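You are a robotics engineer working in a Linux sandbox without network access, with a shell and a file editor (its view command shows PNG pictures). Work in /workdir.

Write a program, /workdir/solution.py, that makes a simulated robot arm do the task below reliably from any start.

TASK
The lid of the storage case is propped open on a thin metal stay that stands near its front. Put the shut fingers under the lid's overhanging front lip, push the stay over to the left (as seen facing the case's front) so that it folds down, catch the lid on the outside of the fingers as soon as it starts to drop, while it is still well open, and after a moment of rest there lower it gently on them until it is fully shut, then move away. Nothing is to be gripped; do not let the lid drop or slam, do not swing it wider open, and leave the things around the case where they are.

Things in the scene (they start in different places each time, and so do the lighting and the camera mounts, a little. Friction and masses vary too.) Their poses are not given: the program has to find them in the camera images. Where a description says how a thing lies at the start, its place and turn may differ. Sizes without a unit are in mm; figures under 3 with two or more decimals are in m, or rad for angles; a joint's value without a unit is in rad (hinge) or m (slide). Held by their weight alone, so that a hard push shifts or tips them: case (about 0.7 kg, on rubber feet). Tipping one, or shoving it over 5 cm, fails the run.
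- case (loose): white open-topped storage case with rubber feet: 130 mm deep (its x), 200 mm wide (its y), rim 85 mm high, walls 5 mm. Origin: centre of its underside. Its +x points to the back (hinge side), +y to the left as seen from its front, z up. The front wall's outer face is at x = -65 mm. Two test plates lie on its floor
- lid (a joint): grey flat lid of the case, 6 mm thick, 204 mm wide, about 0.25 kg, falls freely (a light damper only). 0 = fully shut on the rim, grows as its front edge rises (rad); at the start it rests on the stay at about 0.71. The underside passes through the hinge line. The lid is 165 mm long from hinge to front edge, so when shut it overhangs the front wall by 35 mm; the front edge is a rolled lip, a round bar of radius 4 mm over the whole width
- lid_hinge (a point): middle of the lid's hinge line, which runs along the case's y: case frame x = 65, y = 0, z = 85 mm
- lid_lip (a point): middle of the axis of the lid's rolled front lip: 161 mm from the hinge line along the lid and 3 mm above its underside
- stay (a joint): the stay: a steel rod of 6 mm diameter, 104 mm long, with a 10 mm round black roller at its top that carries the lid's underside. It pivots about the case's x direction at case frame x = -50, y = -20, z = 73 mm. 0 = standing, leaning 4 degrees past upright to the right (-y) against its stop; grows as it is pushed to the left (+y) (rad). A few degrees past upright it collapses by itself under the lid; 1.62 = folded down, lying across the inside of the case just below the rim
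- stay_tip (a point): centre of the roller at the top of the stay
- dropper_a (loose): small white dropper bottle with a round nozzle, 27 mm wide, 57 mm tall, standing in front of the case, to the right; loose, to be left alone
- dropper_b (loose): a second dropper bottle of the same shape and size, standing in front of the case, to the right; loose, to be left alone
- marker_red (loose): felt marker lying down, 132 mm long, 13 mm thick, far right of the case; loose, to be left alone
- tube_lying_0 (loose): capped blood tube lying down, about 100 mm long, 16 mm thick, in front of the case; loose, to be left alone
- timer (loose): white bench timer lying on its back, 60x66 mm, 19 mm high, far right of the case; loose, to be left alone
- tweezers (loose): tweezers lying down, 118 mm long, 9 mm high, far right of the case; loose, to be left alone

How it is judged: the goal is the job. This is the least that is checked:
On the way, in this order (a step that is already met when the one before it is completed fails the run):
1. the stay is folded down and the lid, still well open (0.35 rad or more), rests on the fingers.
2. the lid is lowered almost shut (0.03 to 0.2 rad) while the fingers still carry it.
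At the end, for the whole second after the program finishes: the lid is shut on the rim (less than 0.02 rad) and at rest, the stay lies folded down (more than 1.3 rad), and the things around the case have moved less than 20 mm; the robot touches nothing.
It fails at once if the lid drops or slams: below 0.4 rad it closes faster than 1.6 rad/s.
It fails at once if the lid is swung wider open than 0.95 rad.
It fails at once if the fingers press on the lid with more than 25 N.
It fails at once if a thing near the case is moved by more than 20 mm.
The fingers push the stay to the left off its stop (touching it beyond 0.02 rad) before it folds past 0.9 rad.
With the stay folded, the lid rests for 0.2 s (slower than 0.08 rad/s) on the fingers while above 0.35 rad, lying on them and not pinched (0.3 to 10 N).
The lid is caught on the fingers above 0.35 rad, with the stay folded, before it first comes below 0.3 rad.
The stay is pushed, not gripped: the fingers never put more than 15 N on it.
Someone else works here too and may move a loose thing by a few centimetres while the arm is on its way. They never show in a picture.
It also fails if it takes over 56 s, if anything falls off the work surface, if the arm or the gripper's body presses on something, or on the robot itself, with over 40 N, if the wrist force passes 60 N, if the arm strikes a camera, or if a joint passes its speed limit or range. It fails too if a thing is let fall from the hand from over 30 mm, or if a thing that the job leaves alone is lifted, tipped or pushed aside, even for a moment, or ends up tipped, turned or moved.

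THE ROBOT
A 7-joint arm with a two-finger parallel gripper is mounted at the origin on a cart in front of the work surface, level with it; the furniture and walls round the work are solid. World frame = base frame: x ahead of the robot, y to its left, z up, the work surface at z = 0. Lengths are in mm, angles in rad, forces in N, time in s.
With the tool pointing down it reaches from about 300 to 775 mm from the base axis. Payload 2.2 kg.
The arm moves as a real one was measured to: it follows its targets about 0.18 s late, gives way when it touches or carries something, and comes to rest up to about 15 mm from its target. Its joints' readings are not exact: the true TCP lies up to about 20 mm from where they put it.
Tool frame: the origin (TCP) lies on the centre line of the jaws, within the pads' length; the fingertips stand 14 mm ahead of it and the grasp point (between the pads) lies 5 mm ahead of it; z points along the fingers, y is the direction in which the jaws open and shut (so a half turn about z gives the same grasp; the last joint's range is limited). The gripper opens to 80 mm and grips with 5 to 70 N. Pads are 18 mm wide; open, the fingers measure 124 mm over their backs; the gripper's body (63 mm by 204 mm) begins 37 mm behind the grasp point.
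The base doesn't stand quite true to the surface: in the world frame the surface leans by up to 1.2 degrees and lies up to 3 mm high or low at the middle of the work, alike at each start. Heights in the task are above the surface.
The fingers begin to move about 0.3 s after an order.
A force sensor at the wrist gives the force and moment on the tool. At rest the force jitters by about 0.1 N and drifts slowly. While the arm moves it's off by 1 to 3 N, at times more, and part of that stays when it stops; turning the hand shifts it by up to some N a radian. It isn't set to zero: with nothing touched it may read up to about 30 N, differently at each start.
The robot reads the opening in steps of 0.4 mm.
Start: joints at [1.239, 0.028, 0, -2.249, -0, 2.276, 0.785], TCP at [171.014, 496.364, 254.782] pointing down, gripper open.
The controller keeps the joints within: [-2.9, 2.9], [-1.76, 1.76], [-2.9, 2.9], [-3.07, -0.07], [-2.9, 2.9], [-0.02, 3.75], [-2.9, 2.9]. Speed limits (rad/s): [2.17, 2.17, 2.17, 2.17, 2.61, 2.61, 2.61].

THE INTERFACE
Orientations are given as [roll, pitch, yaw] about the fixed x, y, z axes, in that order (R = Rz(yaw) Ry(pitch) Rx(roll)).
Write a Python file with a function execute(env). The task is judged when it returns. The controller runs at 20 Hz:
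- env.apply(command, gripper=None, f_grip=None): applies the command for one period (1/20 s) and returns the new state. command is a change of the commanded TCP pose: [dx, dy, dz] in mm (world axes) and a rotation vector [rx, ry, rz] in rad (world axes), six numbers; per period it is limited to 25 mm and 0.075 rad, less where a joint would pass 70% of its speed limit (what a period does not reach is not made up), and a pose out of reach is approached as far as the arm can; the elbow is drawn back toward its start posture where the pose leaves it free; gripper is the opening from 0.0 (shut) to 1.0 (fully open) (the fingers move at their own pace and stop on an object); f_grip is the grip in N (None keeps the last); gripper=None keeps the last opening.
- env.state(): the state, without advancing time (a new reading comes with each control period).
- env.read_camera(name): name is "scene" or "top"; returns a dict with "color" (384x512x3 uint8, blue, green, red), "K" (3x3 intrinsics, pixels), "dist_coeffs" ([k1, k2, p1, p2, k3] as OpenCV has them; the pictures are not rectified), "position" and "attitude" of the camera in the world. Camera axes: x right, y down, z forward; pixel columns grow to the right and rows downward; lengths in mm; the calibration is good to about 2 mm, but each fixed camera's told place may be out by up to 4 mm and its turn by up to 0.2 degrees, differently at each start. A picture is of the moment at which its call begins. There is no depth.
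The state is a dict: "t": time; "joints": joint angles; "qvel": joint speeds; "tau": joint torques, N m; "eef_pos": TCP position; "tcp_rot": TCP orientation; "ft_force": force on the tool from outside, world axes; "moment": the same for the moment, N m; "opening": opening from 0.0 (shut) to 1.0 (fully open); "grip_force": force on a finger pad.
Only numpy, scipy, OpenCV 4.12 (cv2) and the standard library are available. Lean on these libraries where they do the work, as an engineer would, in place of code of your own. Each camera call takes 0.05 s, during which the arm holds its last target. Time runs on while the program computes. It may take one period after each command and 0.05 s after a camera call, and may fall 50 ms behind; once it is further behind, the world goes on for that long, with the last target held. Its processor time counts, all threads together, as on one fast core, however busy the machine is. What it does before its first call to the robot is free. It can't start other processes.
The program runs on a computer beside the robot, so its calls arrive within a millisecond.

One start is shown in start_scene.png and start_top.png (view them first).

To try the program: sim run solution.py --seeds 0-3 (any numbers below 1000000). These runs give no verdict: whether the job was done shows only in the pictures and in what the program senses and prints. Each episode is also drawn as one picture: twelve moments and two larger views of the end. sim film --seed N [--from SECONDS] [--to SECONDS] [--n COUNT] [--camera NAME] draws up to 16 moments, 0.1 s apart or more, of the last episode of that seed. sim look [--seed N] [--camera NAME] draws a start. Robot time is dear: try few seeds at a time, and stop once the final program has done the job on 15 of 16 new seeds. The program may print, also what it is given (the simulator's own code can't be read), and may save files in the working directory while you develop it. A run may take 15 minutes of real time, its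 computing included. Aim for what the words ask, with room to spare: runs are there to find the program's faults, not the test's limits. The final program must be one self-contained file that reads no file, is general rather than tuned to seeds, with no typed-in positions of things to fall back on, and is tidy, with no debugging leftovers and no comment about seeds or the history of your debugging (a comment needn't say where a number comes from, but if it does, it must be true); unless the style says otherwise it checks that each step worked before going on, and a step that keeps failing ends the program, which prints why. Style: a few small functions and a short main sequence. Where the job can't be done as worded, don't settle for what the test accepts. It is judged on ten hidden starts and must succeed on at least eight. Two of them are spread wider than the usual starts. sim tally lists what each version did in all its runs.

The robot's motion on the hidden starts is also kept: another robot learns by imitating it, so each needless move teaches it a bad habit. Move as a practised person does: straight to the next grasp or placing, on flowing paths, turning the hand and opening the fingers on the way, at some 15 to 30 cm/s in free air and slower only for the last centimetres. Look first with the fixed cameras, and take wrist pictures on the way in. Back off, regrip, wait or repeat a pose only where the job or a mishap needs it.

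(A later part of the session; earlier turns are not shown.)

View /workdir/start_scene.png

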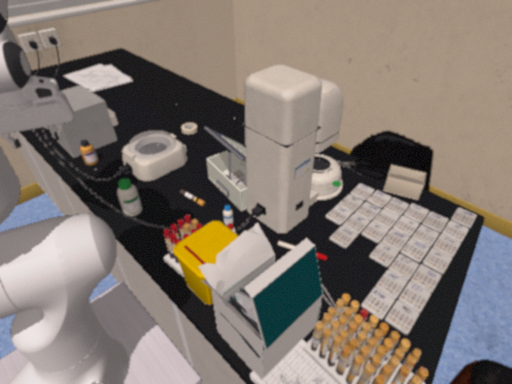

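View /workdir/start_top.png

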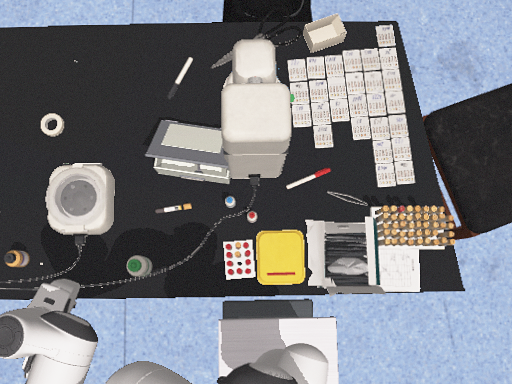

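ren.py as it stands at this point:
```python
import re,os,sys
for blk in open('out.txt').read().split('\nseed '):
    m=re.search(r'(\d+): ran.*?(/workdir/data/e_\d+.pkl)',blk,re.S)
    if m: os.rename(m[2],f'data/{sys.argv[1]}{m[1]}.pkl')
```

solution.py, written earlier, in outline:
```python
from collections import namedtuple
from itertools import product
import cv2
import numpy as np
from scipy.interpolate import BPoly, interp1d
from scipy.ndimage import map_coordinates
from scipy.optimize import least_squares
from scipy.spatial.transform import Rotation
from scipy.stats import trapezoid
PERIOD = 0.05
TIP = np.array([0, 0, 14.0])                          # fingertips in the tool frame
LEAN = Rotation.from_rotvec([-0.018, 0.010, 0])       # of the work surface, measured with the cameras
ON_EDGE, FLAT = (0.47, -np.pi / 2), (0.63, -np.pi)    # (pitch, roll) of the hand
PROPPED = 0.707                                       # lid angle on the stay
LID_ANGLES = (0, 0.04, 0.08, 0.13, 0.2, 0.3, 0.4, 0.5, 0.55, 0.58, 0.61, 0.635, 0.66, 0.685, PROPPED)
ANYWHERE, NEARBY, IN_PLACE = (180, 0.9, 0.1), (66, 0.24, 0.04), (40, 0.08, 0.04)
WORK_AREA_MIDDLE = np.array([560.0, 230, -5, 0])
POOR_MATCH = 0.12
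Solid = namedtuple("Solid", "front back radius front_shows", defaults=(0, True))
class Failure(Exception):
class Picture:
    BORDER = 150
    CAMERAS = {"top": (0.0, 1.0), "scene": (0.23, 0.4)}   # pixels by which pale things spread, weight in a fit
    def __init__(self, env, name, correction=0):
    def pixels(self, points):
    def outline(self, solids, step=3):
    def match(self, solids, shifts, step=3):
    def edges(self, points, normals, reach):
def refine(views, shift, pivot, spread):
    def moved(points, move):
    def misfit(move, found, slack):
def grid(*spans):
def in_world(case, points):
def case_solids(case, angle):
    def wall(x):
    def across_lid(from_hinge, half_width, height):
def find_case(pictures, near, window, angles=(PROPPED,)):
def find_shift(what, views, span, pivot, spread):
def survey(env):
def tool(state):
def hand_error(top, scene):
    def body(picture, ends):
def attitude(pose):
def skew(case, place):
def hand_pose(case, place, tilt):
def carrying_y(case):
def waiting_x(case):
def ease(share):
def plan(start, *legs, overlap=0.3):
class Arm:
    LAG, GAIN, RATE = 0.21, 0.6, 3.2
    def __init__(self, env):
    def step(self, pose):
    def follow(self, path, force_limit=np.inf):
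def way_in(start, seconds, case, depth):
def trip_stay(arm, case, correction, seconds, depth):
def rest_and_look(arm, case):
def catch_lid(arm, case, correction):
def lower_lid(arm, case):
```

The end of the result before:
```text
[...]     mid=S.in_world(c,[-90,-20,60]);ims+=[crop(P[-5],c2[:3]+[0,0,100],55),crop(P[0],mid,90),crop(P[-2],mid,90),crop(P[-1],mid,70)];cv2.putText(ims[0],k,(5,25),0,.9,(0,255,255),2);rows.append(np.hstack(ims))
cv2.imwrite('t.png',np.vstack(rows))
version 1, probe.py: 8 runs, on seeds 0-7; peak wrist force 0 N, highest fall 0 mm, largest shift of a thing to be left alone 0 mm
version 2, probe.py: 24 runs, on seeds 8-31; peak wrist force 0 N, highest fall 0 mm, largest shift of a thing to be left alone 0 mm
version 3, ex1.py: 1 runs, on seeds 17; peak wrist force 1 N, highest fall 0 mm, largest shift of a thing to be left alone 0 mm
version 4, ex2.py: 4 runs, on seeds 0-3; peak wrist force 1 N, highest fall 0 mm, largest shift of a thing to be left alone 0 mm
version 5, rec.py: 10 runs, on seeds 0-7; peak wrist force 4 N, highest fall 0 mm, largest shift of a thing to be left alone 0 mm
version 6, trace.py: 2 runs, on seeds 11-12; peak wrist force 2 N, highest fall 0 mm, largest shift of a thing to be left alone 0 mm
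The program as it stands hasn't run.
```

```bash
cd /workdir && cat > retry.py <<'EOF'
import sys
sys.path.insert(0,'/workdir')
import solution as S, rec
def execute(env):
    ot=S.trip_stay; ol=S.rest_and_look; n=[0]
    def ts(arm,case,cor,seconds,depth):
        n[0]+=1
        r=ot(arm,case,cor,seconds,-16 if n[0]==1 else depth)
        print('try',n[0],'depth',depth,'t %.1f'%env.state()['t'],r[0].round(2),r[1].round(1),r[2]);return r
    def rl(arm,case):
        r=ol(arm,case);print(' look t %.1f'%env.state()['t'],r[0].round(2),r[1]);return r
    S.trip_stay,S.rest_and_look=ts,rl
    try: rec.execute(env)
    finally: S.trip_stay,S.rest_and_look=ot,ol
EOF
sim run retry.py --seeds 4 > out.txt; python3 ren.py rt; cat out.txt
```

```text
seed 4: ran (17.26 s, 0.61 s of it while the program computed)
  peaks (forces smoothed over 0.04 s; joint_speed as a share of its limit): {'wrist_N': 2.21, 'joint_speed': 0.57}
  printed:
    try 1 depth 0 t 5.2 [ 6.3552e+02  2.3935e+02 -5.0000e+00  1.4000e-01] [-9.   1.4 -5.   0. ] True
     look t 5.7 [ 6.3556e+02  2.3937e+02 -5.0000e+00  1.4000e-01] 0.707
     look t 6.9 [ 6.3556e+02  2.3935e+02 -5.0000e+00  1.4000e-01] 0.707
    try 2 depth 4 t 10.6 [ 6.3553e+02  2.3937e+02 -5.0000e+00  1.4000e-01] [-9.4  1.1 -4.3  0. ] True
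     look t 11.1 [ 6.3580e+02  2.3935e+02 -5.0000e+00  1.5000e-01] 0.635
    The lid is shut.
    /workdir/data/e_1799221643441825255.pkl
seed 4 drawn, picture: /workdir/pics/film_50_4.png
1 run
```

View /workdir/pics/film_50_4.png

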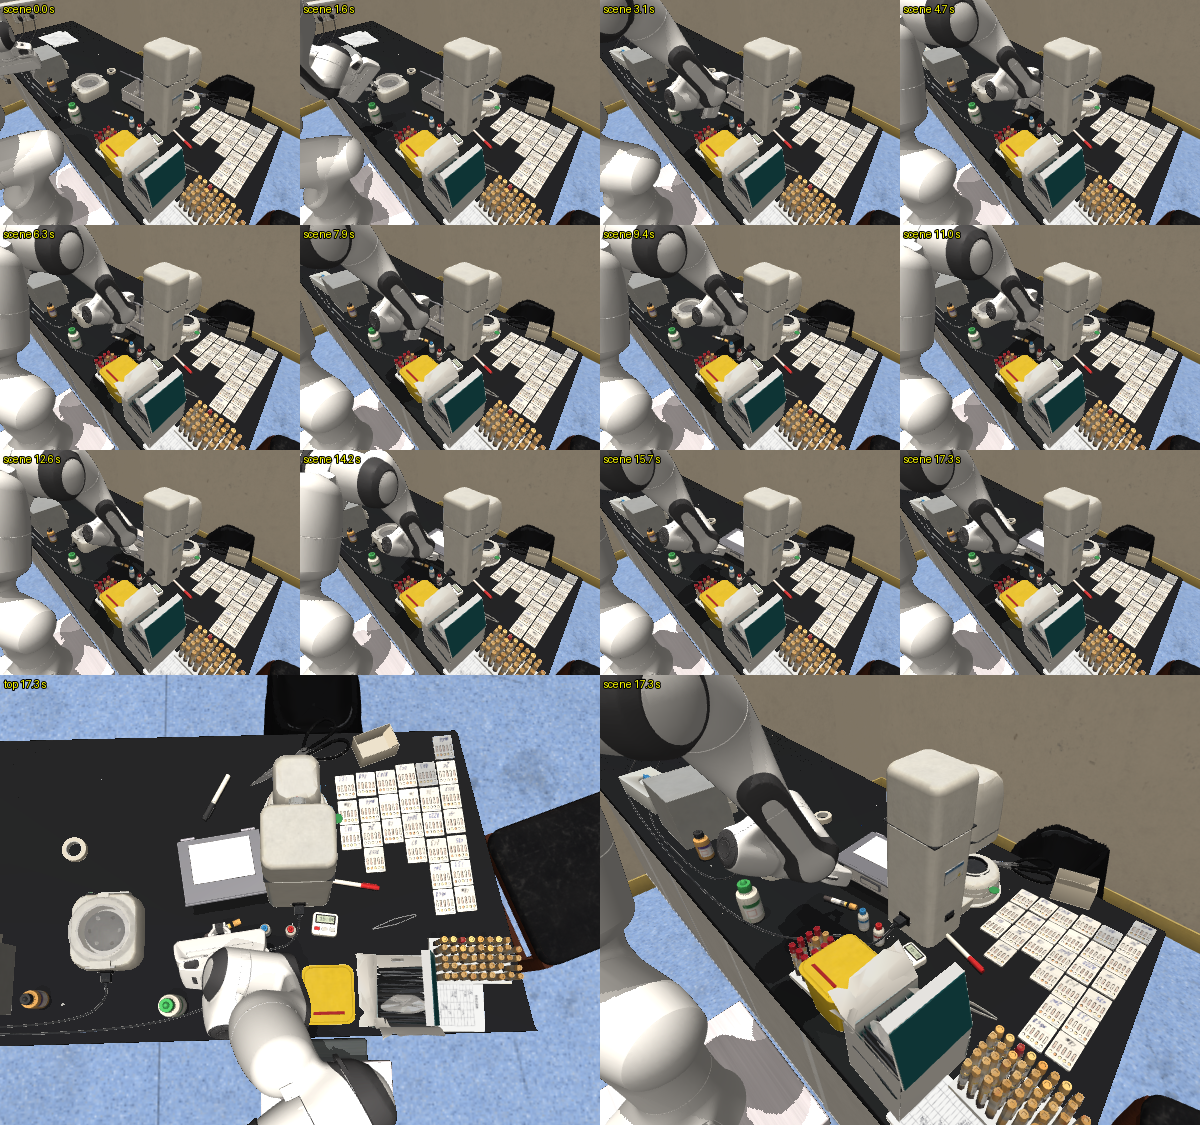

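```bash
cd /workdir && md5sum solution.py && sim run solution.py --seeds 100-103; sim film --help 2>&1 | head -20
```

```text
40ee1646987171b61b27ceb89438385c  solution.py
seed 100: ran (11.73 s, 0.38 s of it while the program computed)
  peaks (forces smoothed over 0.04 s; joint_speed as a share of its limit): {'wrist_N': 1.33, 'joint_speed': 0.49}
  printed:
    The lid is shut.
seed 101: ran (11.74 s, 0.39 s of it while the program computed)
  peaks (forces smoothed over 0.04 s; joint_speed as a share of its limit): {'wrist_N': 1.84, 'joint_speed': 0.48}
  printed:
    The lid is shut.
seed 102: ran (11.76 s, 0.41 s of it while the program computed)
  peaks (forces smoothed over 0.04 s; joint_speed as a share of its limit): {'wrist_N': 1.65, 'joint_speed': 0.48}
  printed:
    The lid is shut.
seed 103: ran (11.77 s, 0.42 s of it while the program computed)
  peaks (forces smoothed over 0.04 s; joint_speed as a share of its limit): {'wrist_N': 1.56, 'joint_speed': 0.48}
  printed:
    The lid is shut.
seed 100 drawn, picture: /workdir/pics/film_54_100.png
seed 101 drawn, picture: /workdir/pics/film_54_101.png
seed 102 drawn, picture: /workdir/pics/film_54_102.png
seed 103 drawn, picture: /workdir/pics/film_54_103.png
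4 run
usage: sim film [-h] [--seed SEED] [--from START] [--to STOP] [--n N]
                [--camera CAMERA]

options:
  -h, --help       show this help message and exit
  --seed SEED
  --from START
  --to STOP
  --n N
  --camera CAMERA
```

```bash
cd /workdir && sim film --seed 100 --from 3.8 --to 11.3 --n 16 --camera top; sim film --seed 100 --from 3.8 --to 11.3 --n 16 --camera scene; python3 -c "
import cv2,glob,os
for f in sorted(glob.glob('pics/*'),key=os.path.getmtime)[-2:]: print(f,cv2.imread(f).shape)"
```

View /workdir/pics/film_54_100.png

```text
picture: /workdir/pics/part_1_100.png
picture: /workdir/pics/part_2_100.png
pics/part_1_100.png (900, 1200, 3)
pics/part_2_100.png (900, 1200, 3)
```

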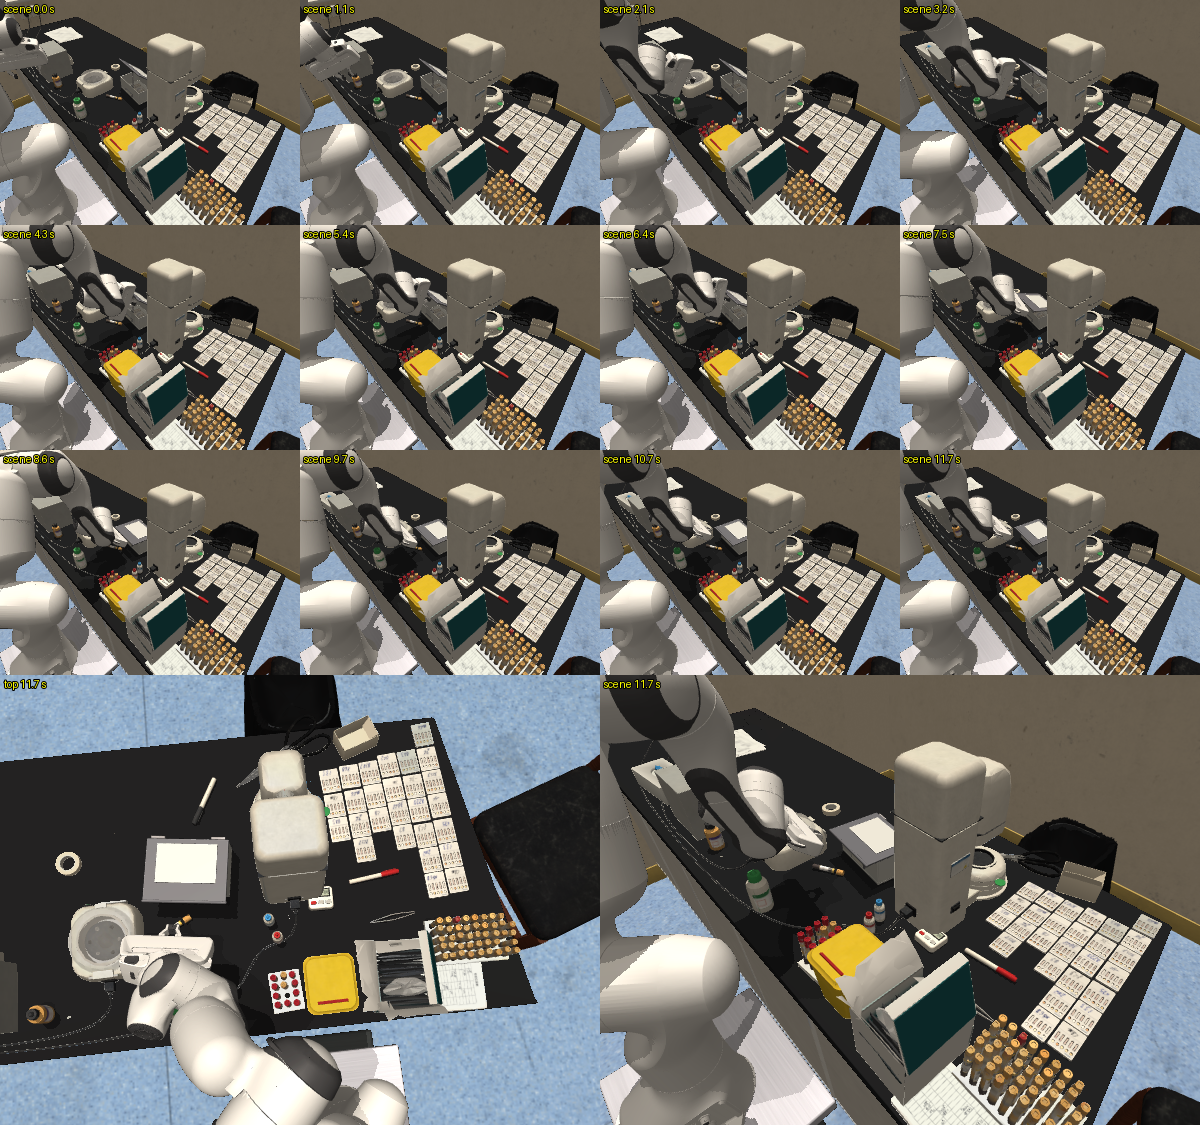

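```bash
cd /workdir && sim film --seed 101 --from 0 --to 11.7 --n 4 --camera top; sim film --seed 101 --from 0 --to 11.7 --n 6 --camera top; sim film --seed 101 --from 0 --to 11.7 --n 9 --camera top;  python3 -c "
import cv2,glob,os
for f in sorted(glob.glob('pics/*'),key=os.path.getmtime)[-3:]: print(f,cv2.imread(f).shape)"
```

View /workdir/pics/part_2_100.png

```text
picture: /workdir/pics/part_3_101.png
picture: /workdir/pics/part_4_101.png
picture: /workdir/pics/part_5_101.png
pics/part_3_101.png (900, 1200, 3)
pics/part_4_101.png (600, 1200, 3)
pics/part_5_101.png (900, 1200, 3)
```

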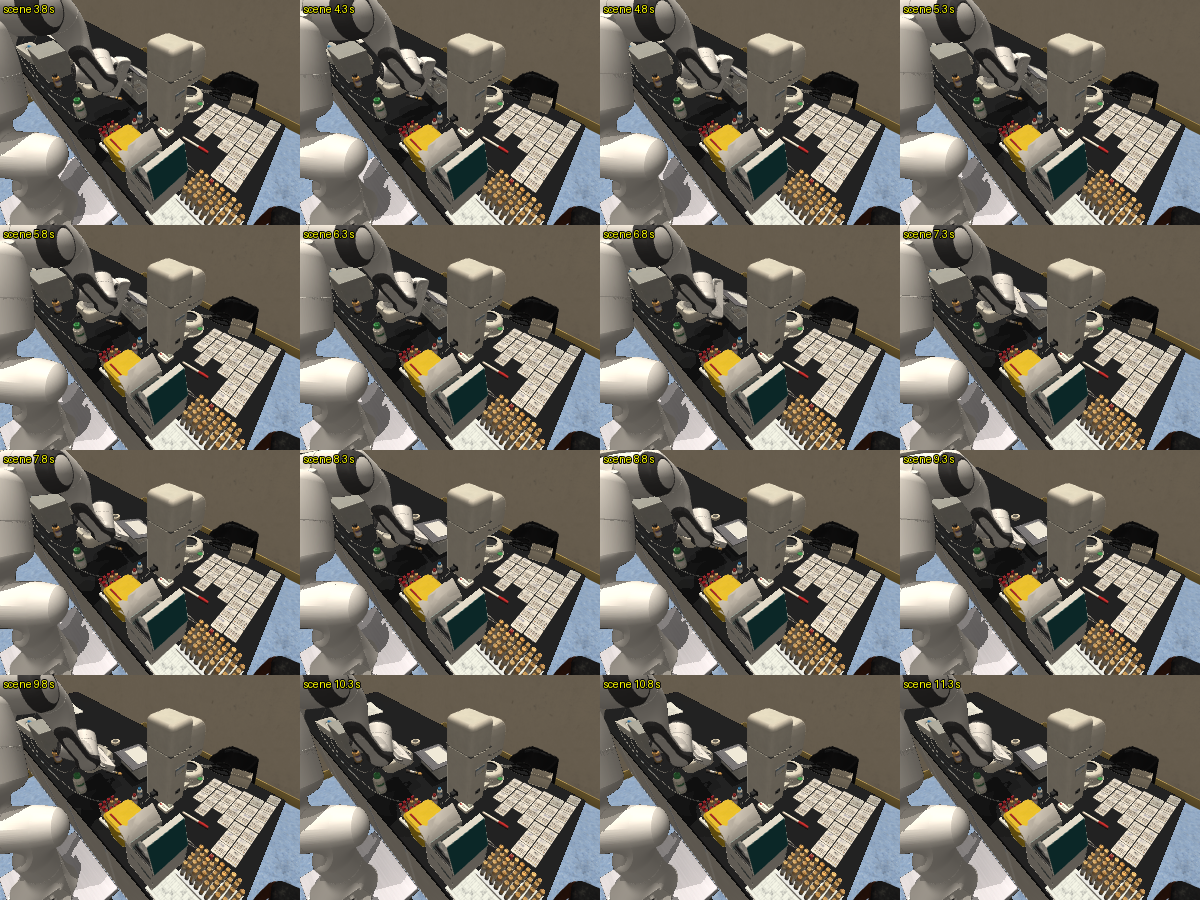

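```bash
cd /workdir && cat > strip.py <<'EOF'
import sys,subprocess,cv2,numpy as np
def film(s,a,b,cam):
    o=subprocess.run(f'sim film --seed {s} --from {a} --to {b} --n 4 --camera {cam}',shell=True,capture_output=True,text=True).stdout
    im=cv2.imread(o.split('picture:')[1].strip());return [im[r*450:r*450+450,c*600:c*600+600] for r in (0,1) for c in (0,1)]
rows=[]
for s in sys.argv[1:]:
    T=film(s,0,11.7,'top');A=film(s,5.9,8.6,'scene');B=film(s,9.0,11.7,'scene')
    ims=[T[0][110:330,100:340],T[3][110:330,100:340]]+[cv2.resize(f[75:240,165:345],(240,220),interpolation=cv2.INTER_CUBIC) for f in A+[B[0],B[3]]]
    ims=[i.copy() for i in ims]
    for i,t in zip(ims,[s+' 0','11.7','5.9','6.8','7.7','8.6','9.0','11.7']): cv2.putText(i,t,(3,18),0,.6,(0,255,255),2)
    rows.append(np.hstack(ims))
cv2.imwrite('t.png',np.vstack(rows))
EOF
python3 strip.py 100 101 102 103
```

View /workdir/t.png

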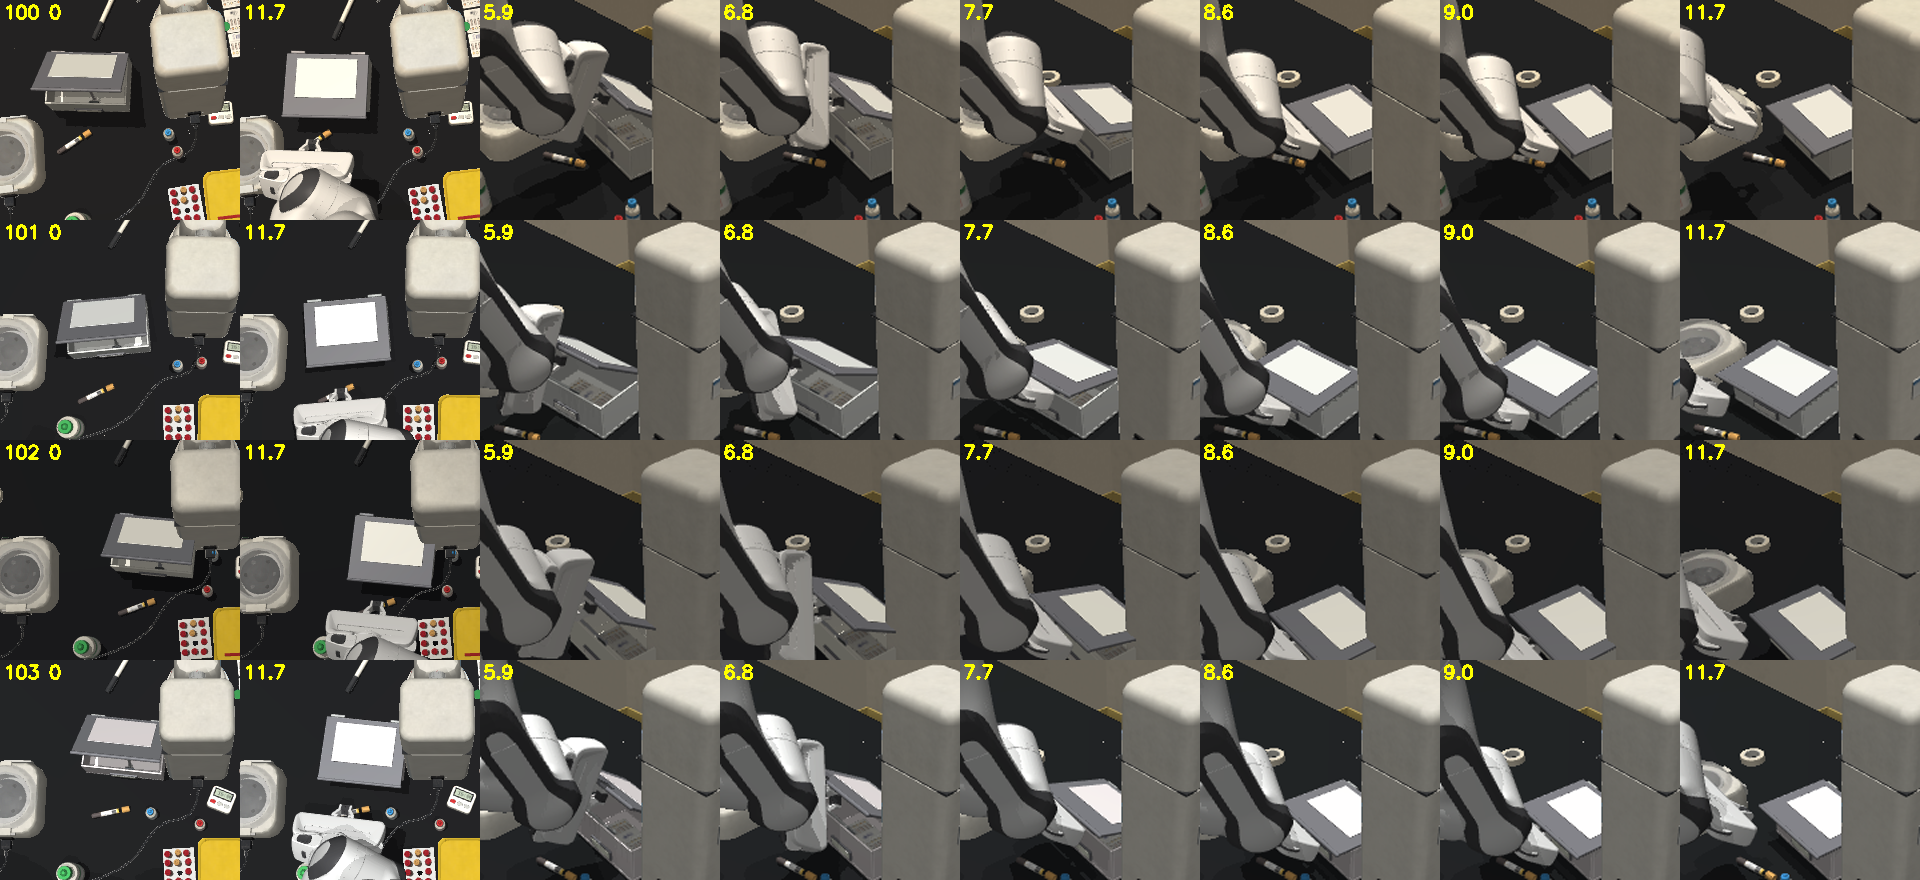

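```bash
cd /workdir && sim run solution.py --seeds 104-107 | grep -v drawn; python3 strip.py 104 105 106 107
```

View /workdir/t.png

```text
seed 104: ran (11.77 s, 0.42 s of it while the program computed)
  peaks (forces smoothed over 0.04 s; joint_speed as a share of its limit): {'wrist_N': 2.42, 'joint_speed': 0.53}
  printed:
    The lid is shut.
seed 105: ran (11.77 s, 0.42 s of it while the program computed)
  peaks (forces smoothed over 0.04 s; joint_speed as a share of its limit): {'wrist_N': 1.92, 'joint_speed': 0.49}
  printed:
    The lid is shut.
seed 106: ran (11.77 s, 0.42 s of it while the program computed)
  peaks (forces smoothed over 0.04 s; joint_speed as a share of its limit): {'wrist_N': 1.91, 'joint_speed': 0.58}
  printed:
    The lid is shut.
seed 107: ran (11.77 s, 0.42 s of it while the program computed)
  peaks (forces smoothed over 0.04 s; joint_speed as a share of its limit): {'wrist_N': 1.71, 'joint_speed': 0.59}
  printed:
    The lid is shut.
4 run
```

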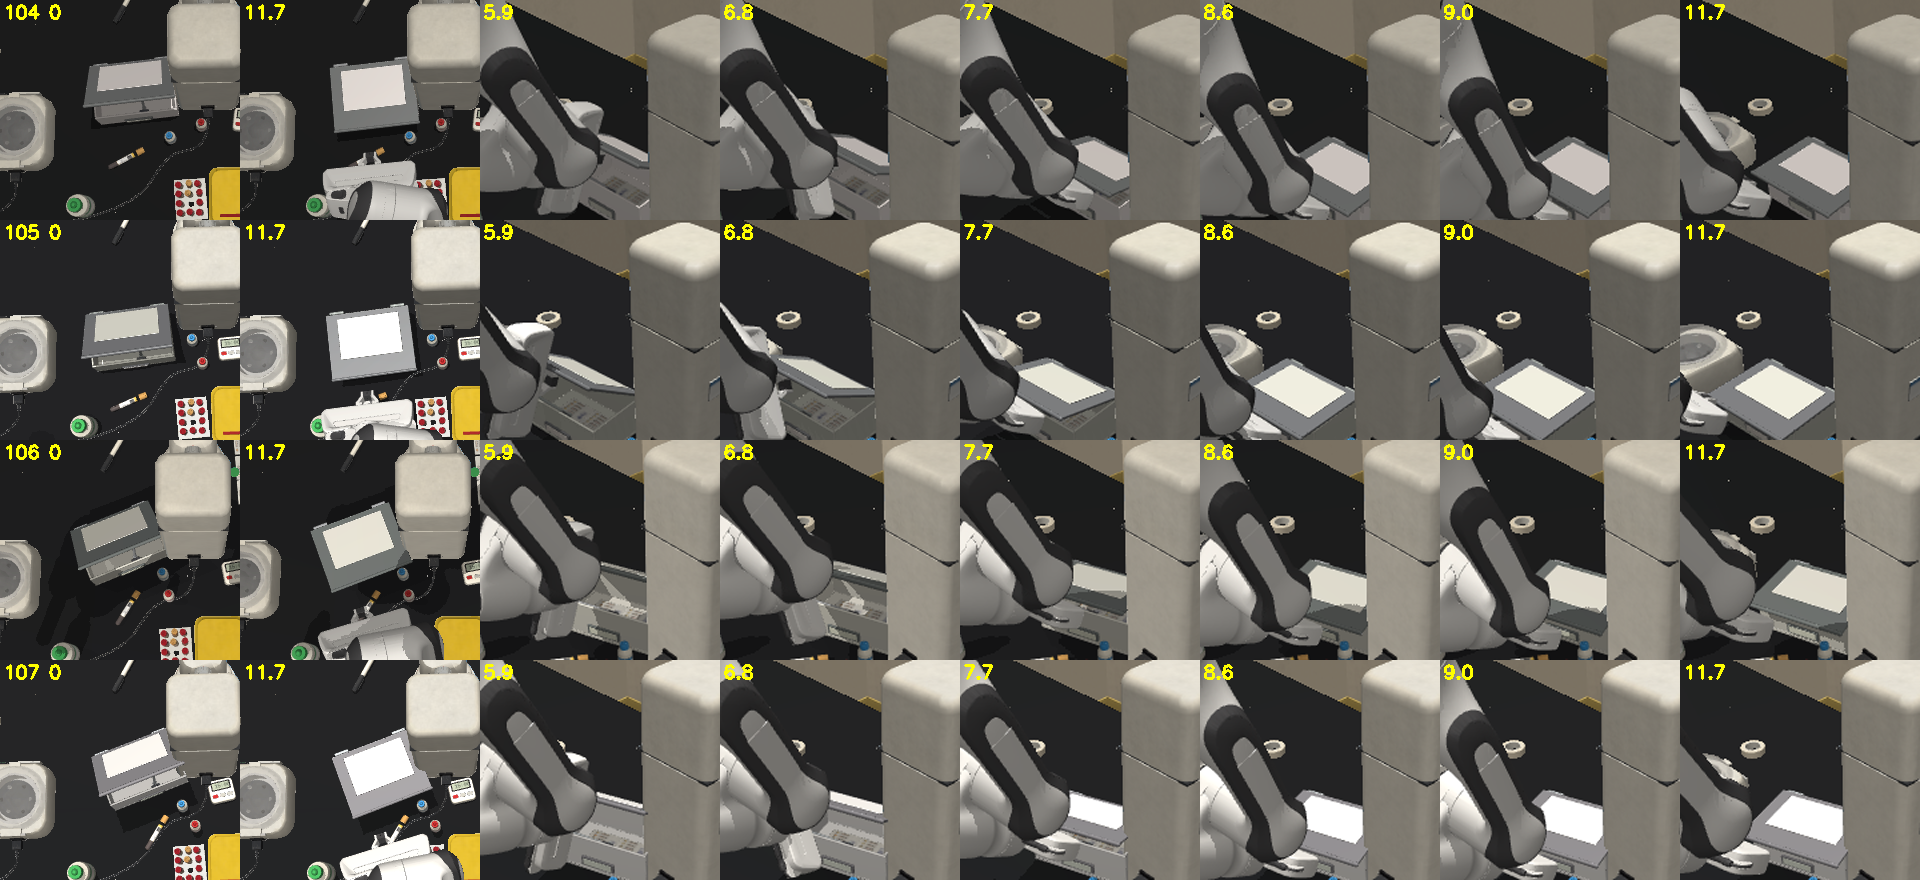

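```bash
cd /workdir && sim run solution.py --seeds 108-111 | grep -v drawn; python3 strip.py 108 109 110 111
```

View /workdir/t.png

```text
seed 108: ran (11.76 s, 0.41 s of it while the program computed)
  peaks (forces smoothed over 0.04 s; joint_speed as a share of its limit): {'wrist_N': 2.78, 'joint_speed': 0.57}
  printed:
    The lid is shut.
seed 109: ran (11.77 s, 0.42 s of it while the program computed)
  peaks (forces smoothed over 0.04 s; joint_speed as a share of its limit): {'wrist_N': 2.28, 'joint_speed': 0.59}
  printed:
    The lid is shut.
seed 110: ran (11.77 s, 0.42 s of it while the program computed)
  peaks (forces smoothed over 0.04 s; joint_speed as a share of its limit): {'wrist_N': 1.68, 'joint_speed': 0.48}
  printed:
    The lid is shut.
seed 111: ran (11.77 s, 0.42 s of it while the program computed)
  peaks (forces smoothed over 0.04 s; joint_speed as a share of its limit): {'wrist_N': 2.95, 'joint_speed': 0.58}
  printed:
    The lid is shut.
4 run
```

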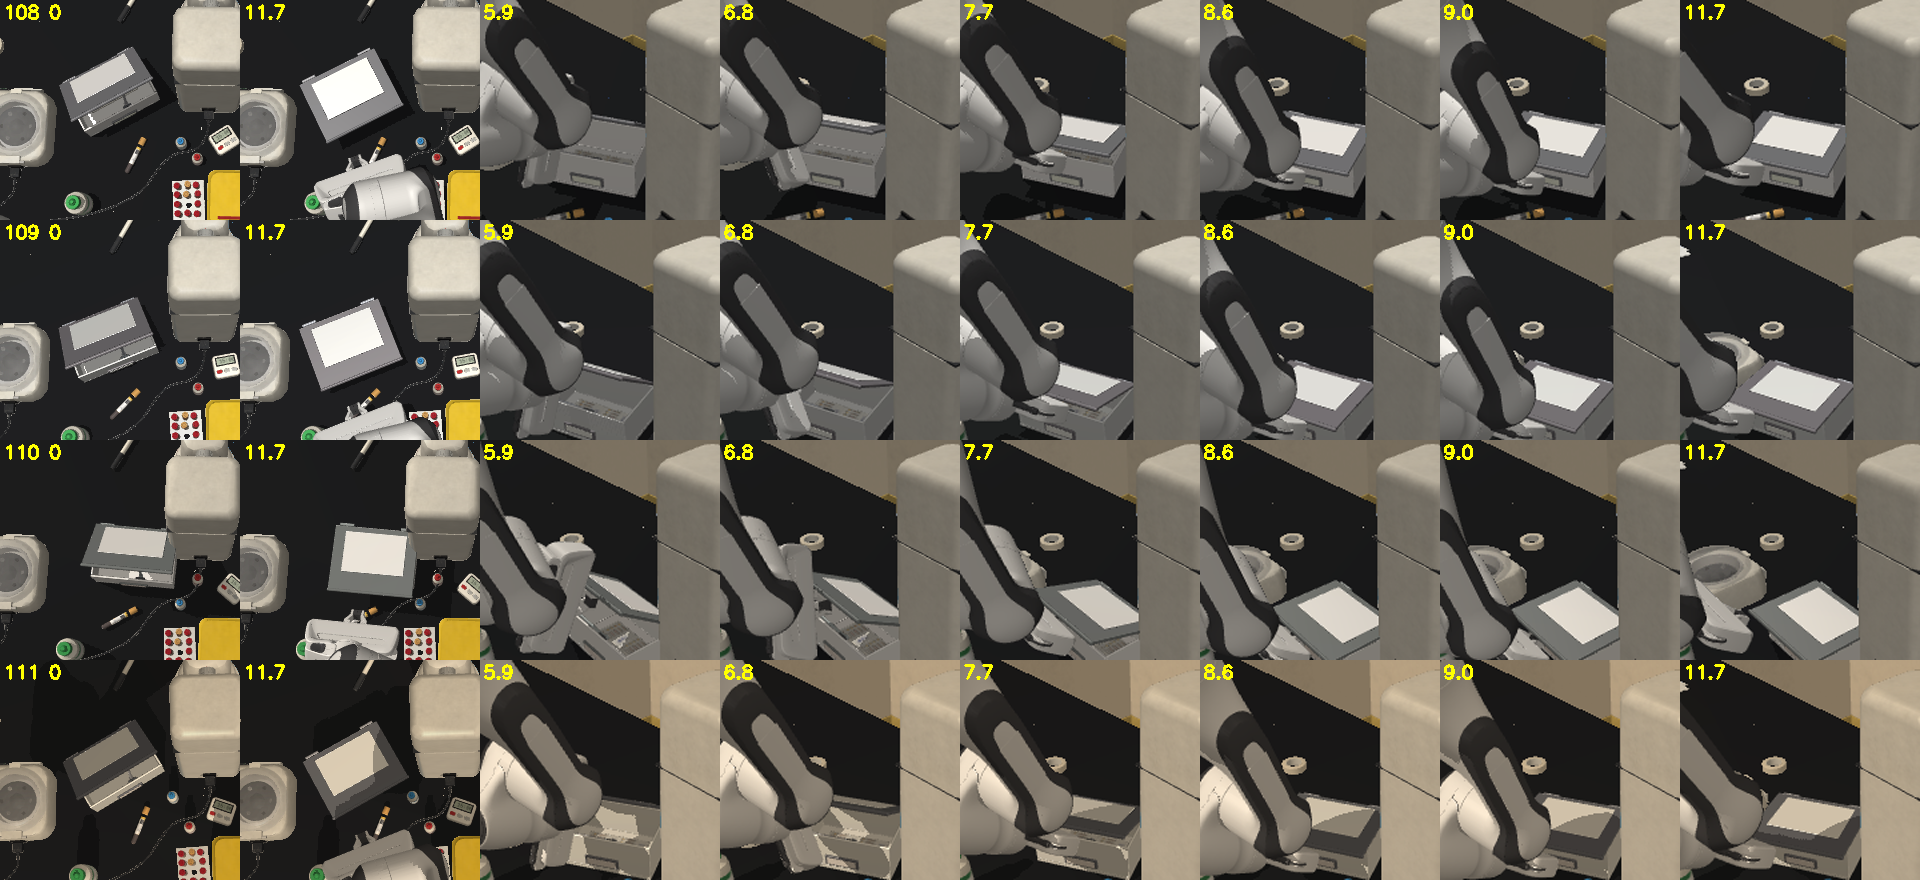

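```bash
cd /workdir && sim run solution.py --seeds 112-115 | grep -v drawn; python3 strip.py 112 113 114 115; sim tally | tail -3
```

View /workdir/t.png

```text
seed 112: ran (11.77 s, 0.42 s of it while the program computed)
  peaks (forces smoothed over 0.04 s; joint_speed as a share of its limit): {'wrist_N': 1.61, 'joint_speed': 0.48}
  printed:
    The lid is shut.
seed 113: ran (11.74 s, 0.39 s of it while the program computed)
  peaks (forces smoothed over 0.04 s; joint_speed as a share of its limit): {'wrist_N': 3.47, 'joint_speed': 0.58}
  printed:
    The lid is shut.
seed 114: ran (11.77 s, 0.42 s of it while the program computed)
  peaks (forces smoothed over 0.04 s; joint_speed as a share of its limit): {'wrist_N': 1.79, 'joint_speed': 0.48}
  printed:
    The lid is shut.
seed 115: ran (11.78 s, 0.43 s of it while the program computed)
  peaks (forces smoothed over 0.04 s; joint_speed as a share of its limit): {'wrist_N': 2.04, 'joint_speed': 0.59}
  printed:
    The lid is shut.
4 run
version 6, trace.py: 2 runs, on seeds 11-12; peak wrist force 2 N, highest fall 0 mm, largest shift of a thing to be left alone 0 mm
version 7, retry.py: 1 runs, on seeds 4; peak wrist force 2 N, highest fall 0 mm, largest shift of a thing to be left alone 0 mm
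version 8, solution.py as it stands: 16 runs, on seeds 100-115; peak wrist force 4 N, highest fall 0 mm, largest shift of a thing to be left alone 0 mm
```

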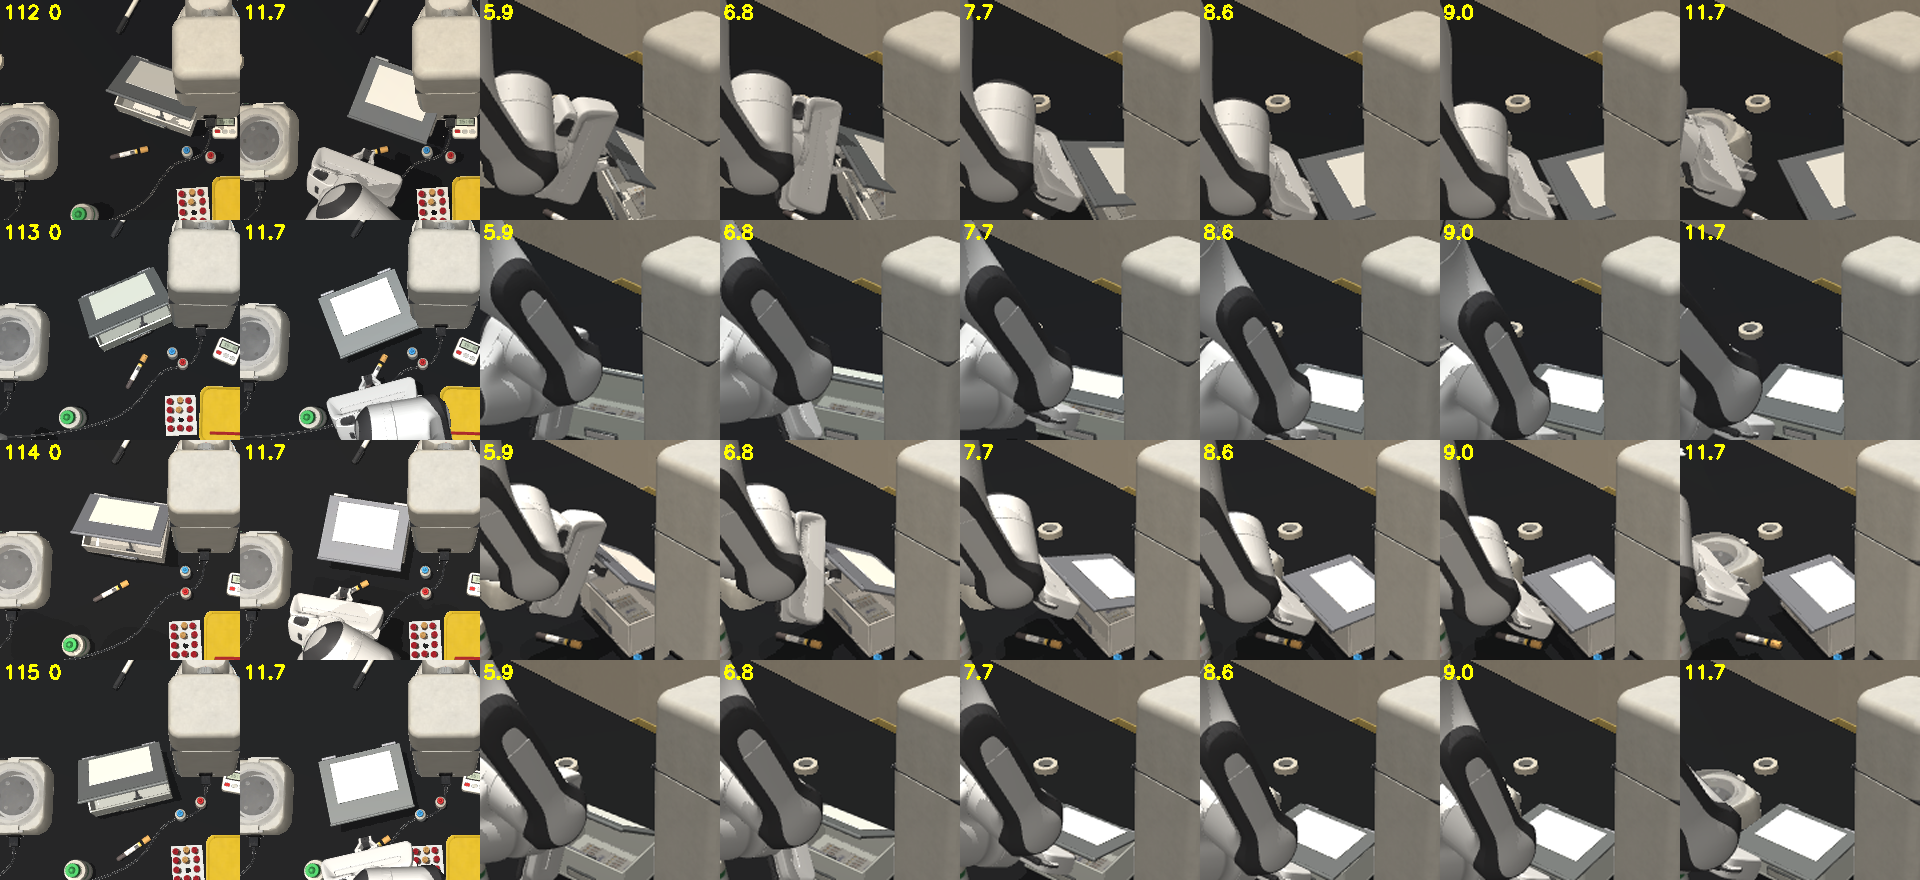

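```bash
cd /workdir && cat > fine.py <<'EOF'
import sys,cv2,numpy as np
sys.argv=sys.argv[:1]
import subprocess
def film(s,a,b,cam):
    o=subprocess.run(f'sim film --seed {s} --from {a} --to {b} --n 4 --camera {cam}',shell=True,capture_output=True,text=True).stdout
    im=cv2.imread(o.split('picture:')[1].strip());return [im[r*450:r*450+450,c*600:c*600+600] for r in (0,1) for c in (0,1)]
rows=[]
for s in (108,111,113):
    F=film(s,7.8,8.25,'scene')+film(s,8.4,8.85,'scene')+film(s,9.0,9.45,'scene');E=film(s,0,11.7,'scene');T=film(s,0,11.7,'top')
    y0=165 if s!=113 else 190
    cr=lambda f:cv2.resize(f[y0:y0+75,220:320],(264,198),interpolation=cv2.INTER_CUBIC)
    def ov(a,b): a,b=(cv2.cvtColor(x,cv2.COLOR_BGR2GRAY) for x in (a,b));return np.dstack([a,a,b])
    ims=[cr(f) for f in F]+[cr(ov(E[0],E[3])),cv2.resize(ov(T[0],T[3])[148:253,145:285],(264,198),interpolation=cv2.INTER_CUBIC)]
    for k,i in enumerate(ims): cv2.putText(i,'%d %.2f'%(s,7.8+.15*k) if k<12 else 'start/end',(3,18),0,.6,(0,255,255),2)
    rows+=[np.hstack(ims[:7]),np.hstack(ims[7:])]
cv2.imwrite('t.png',np.vstack(rows))
EOF
python3 fine.py
```

View /workdir/t.png

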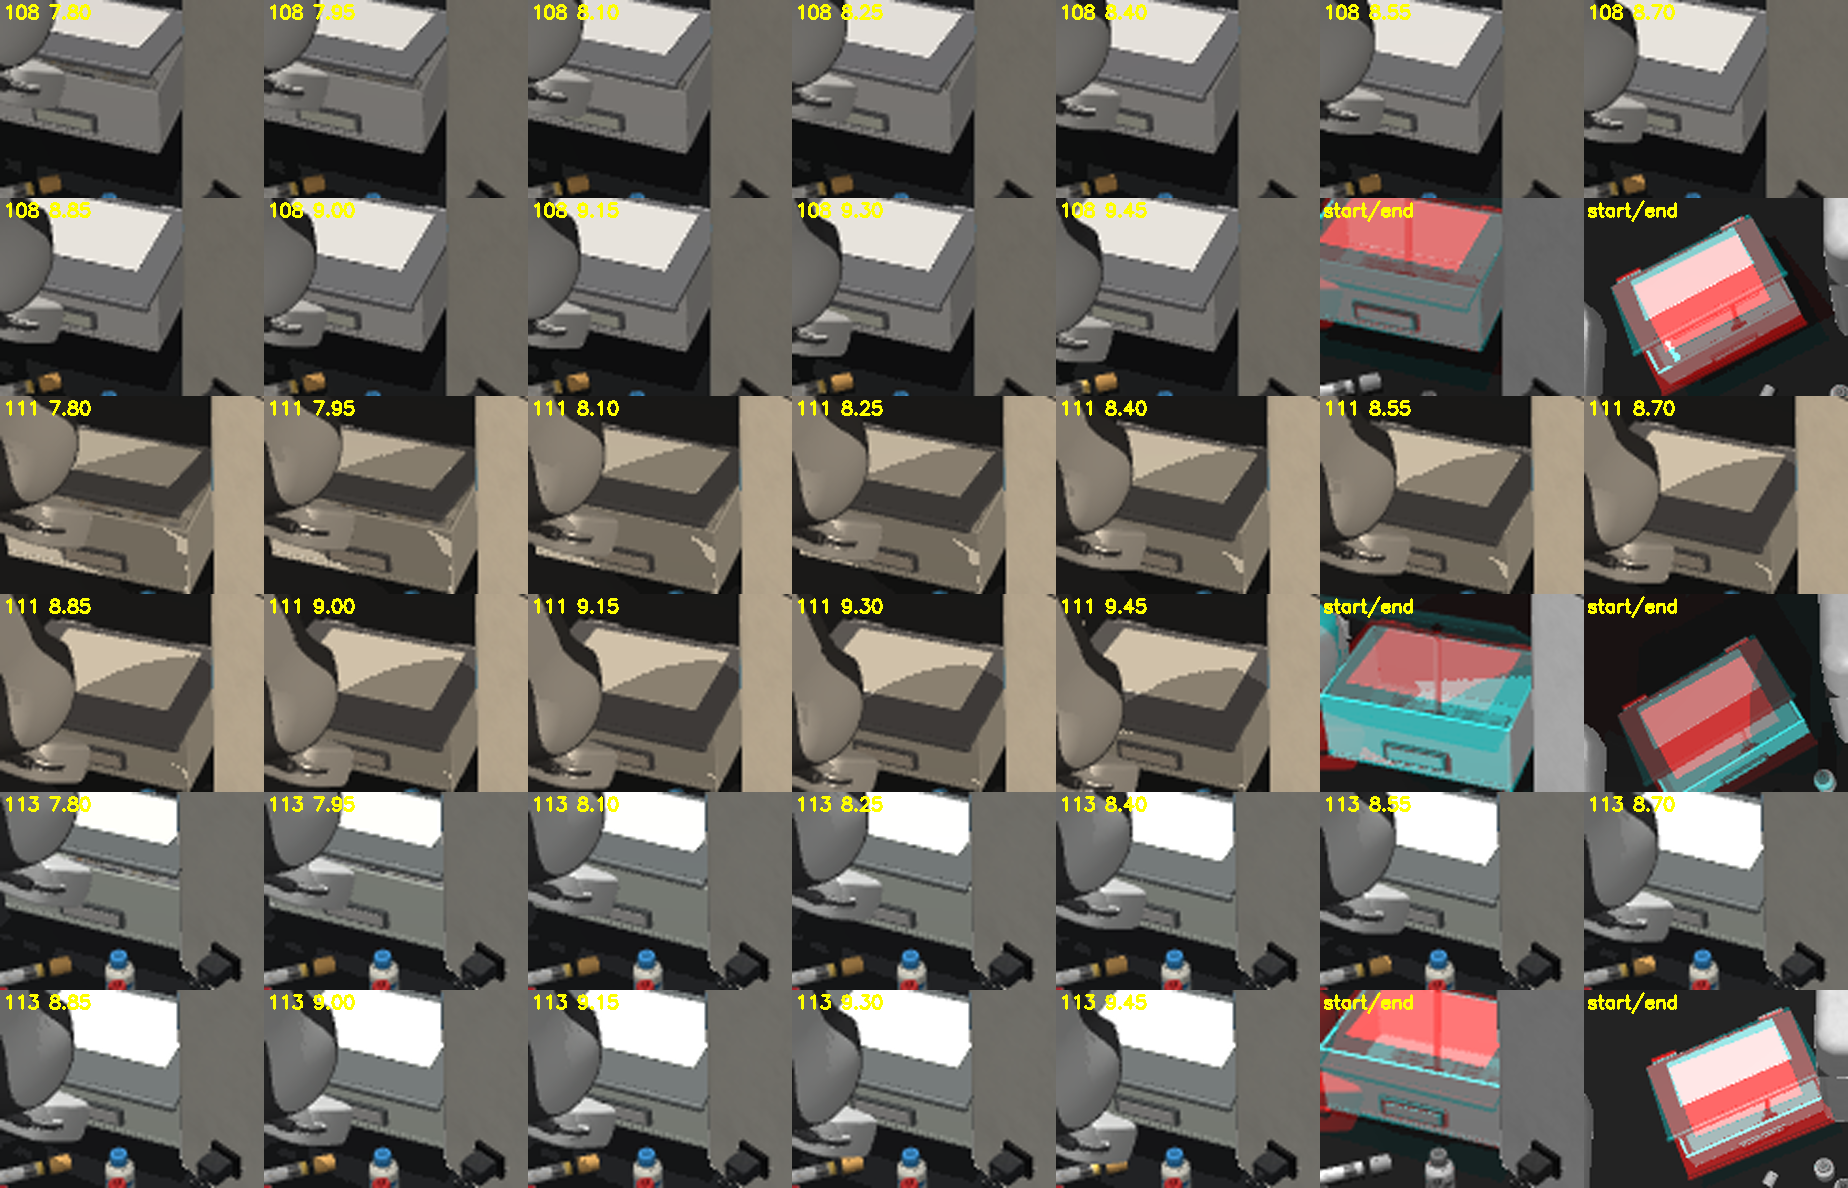

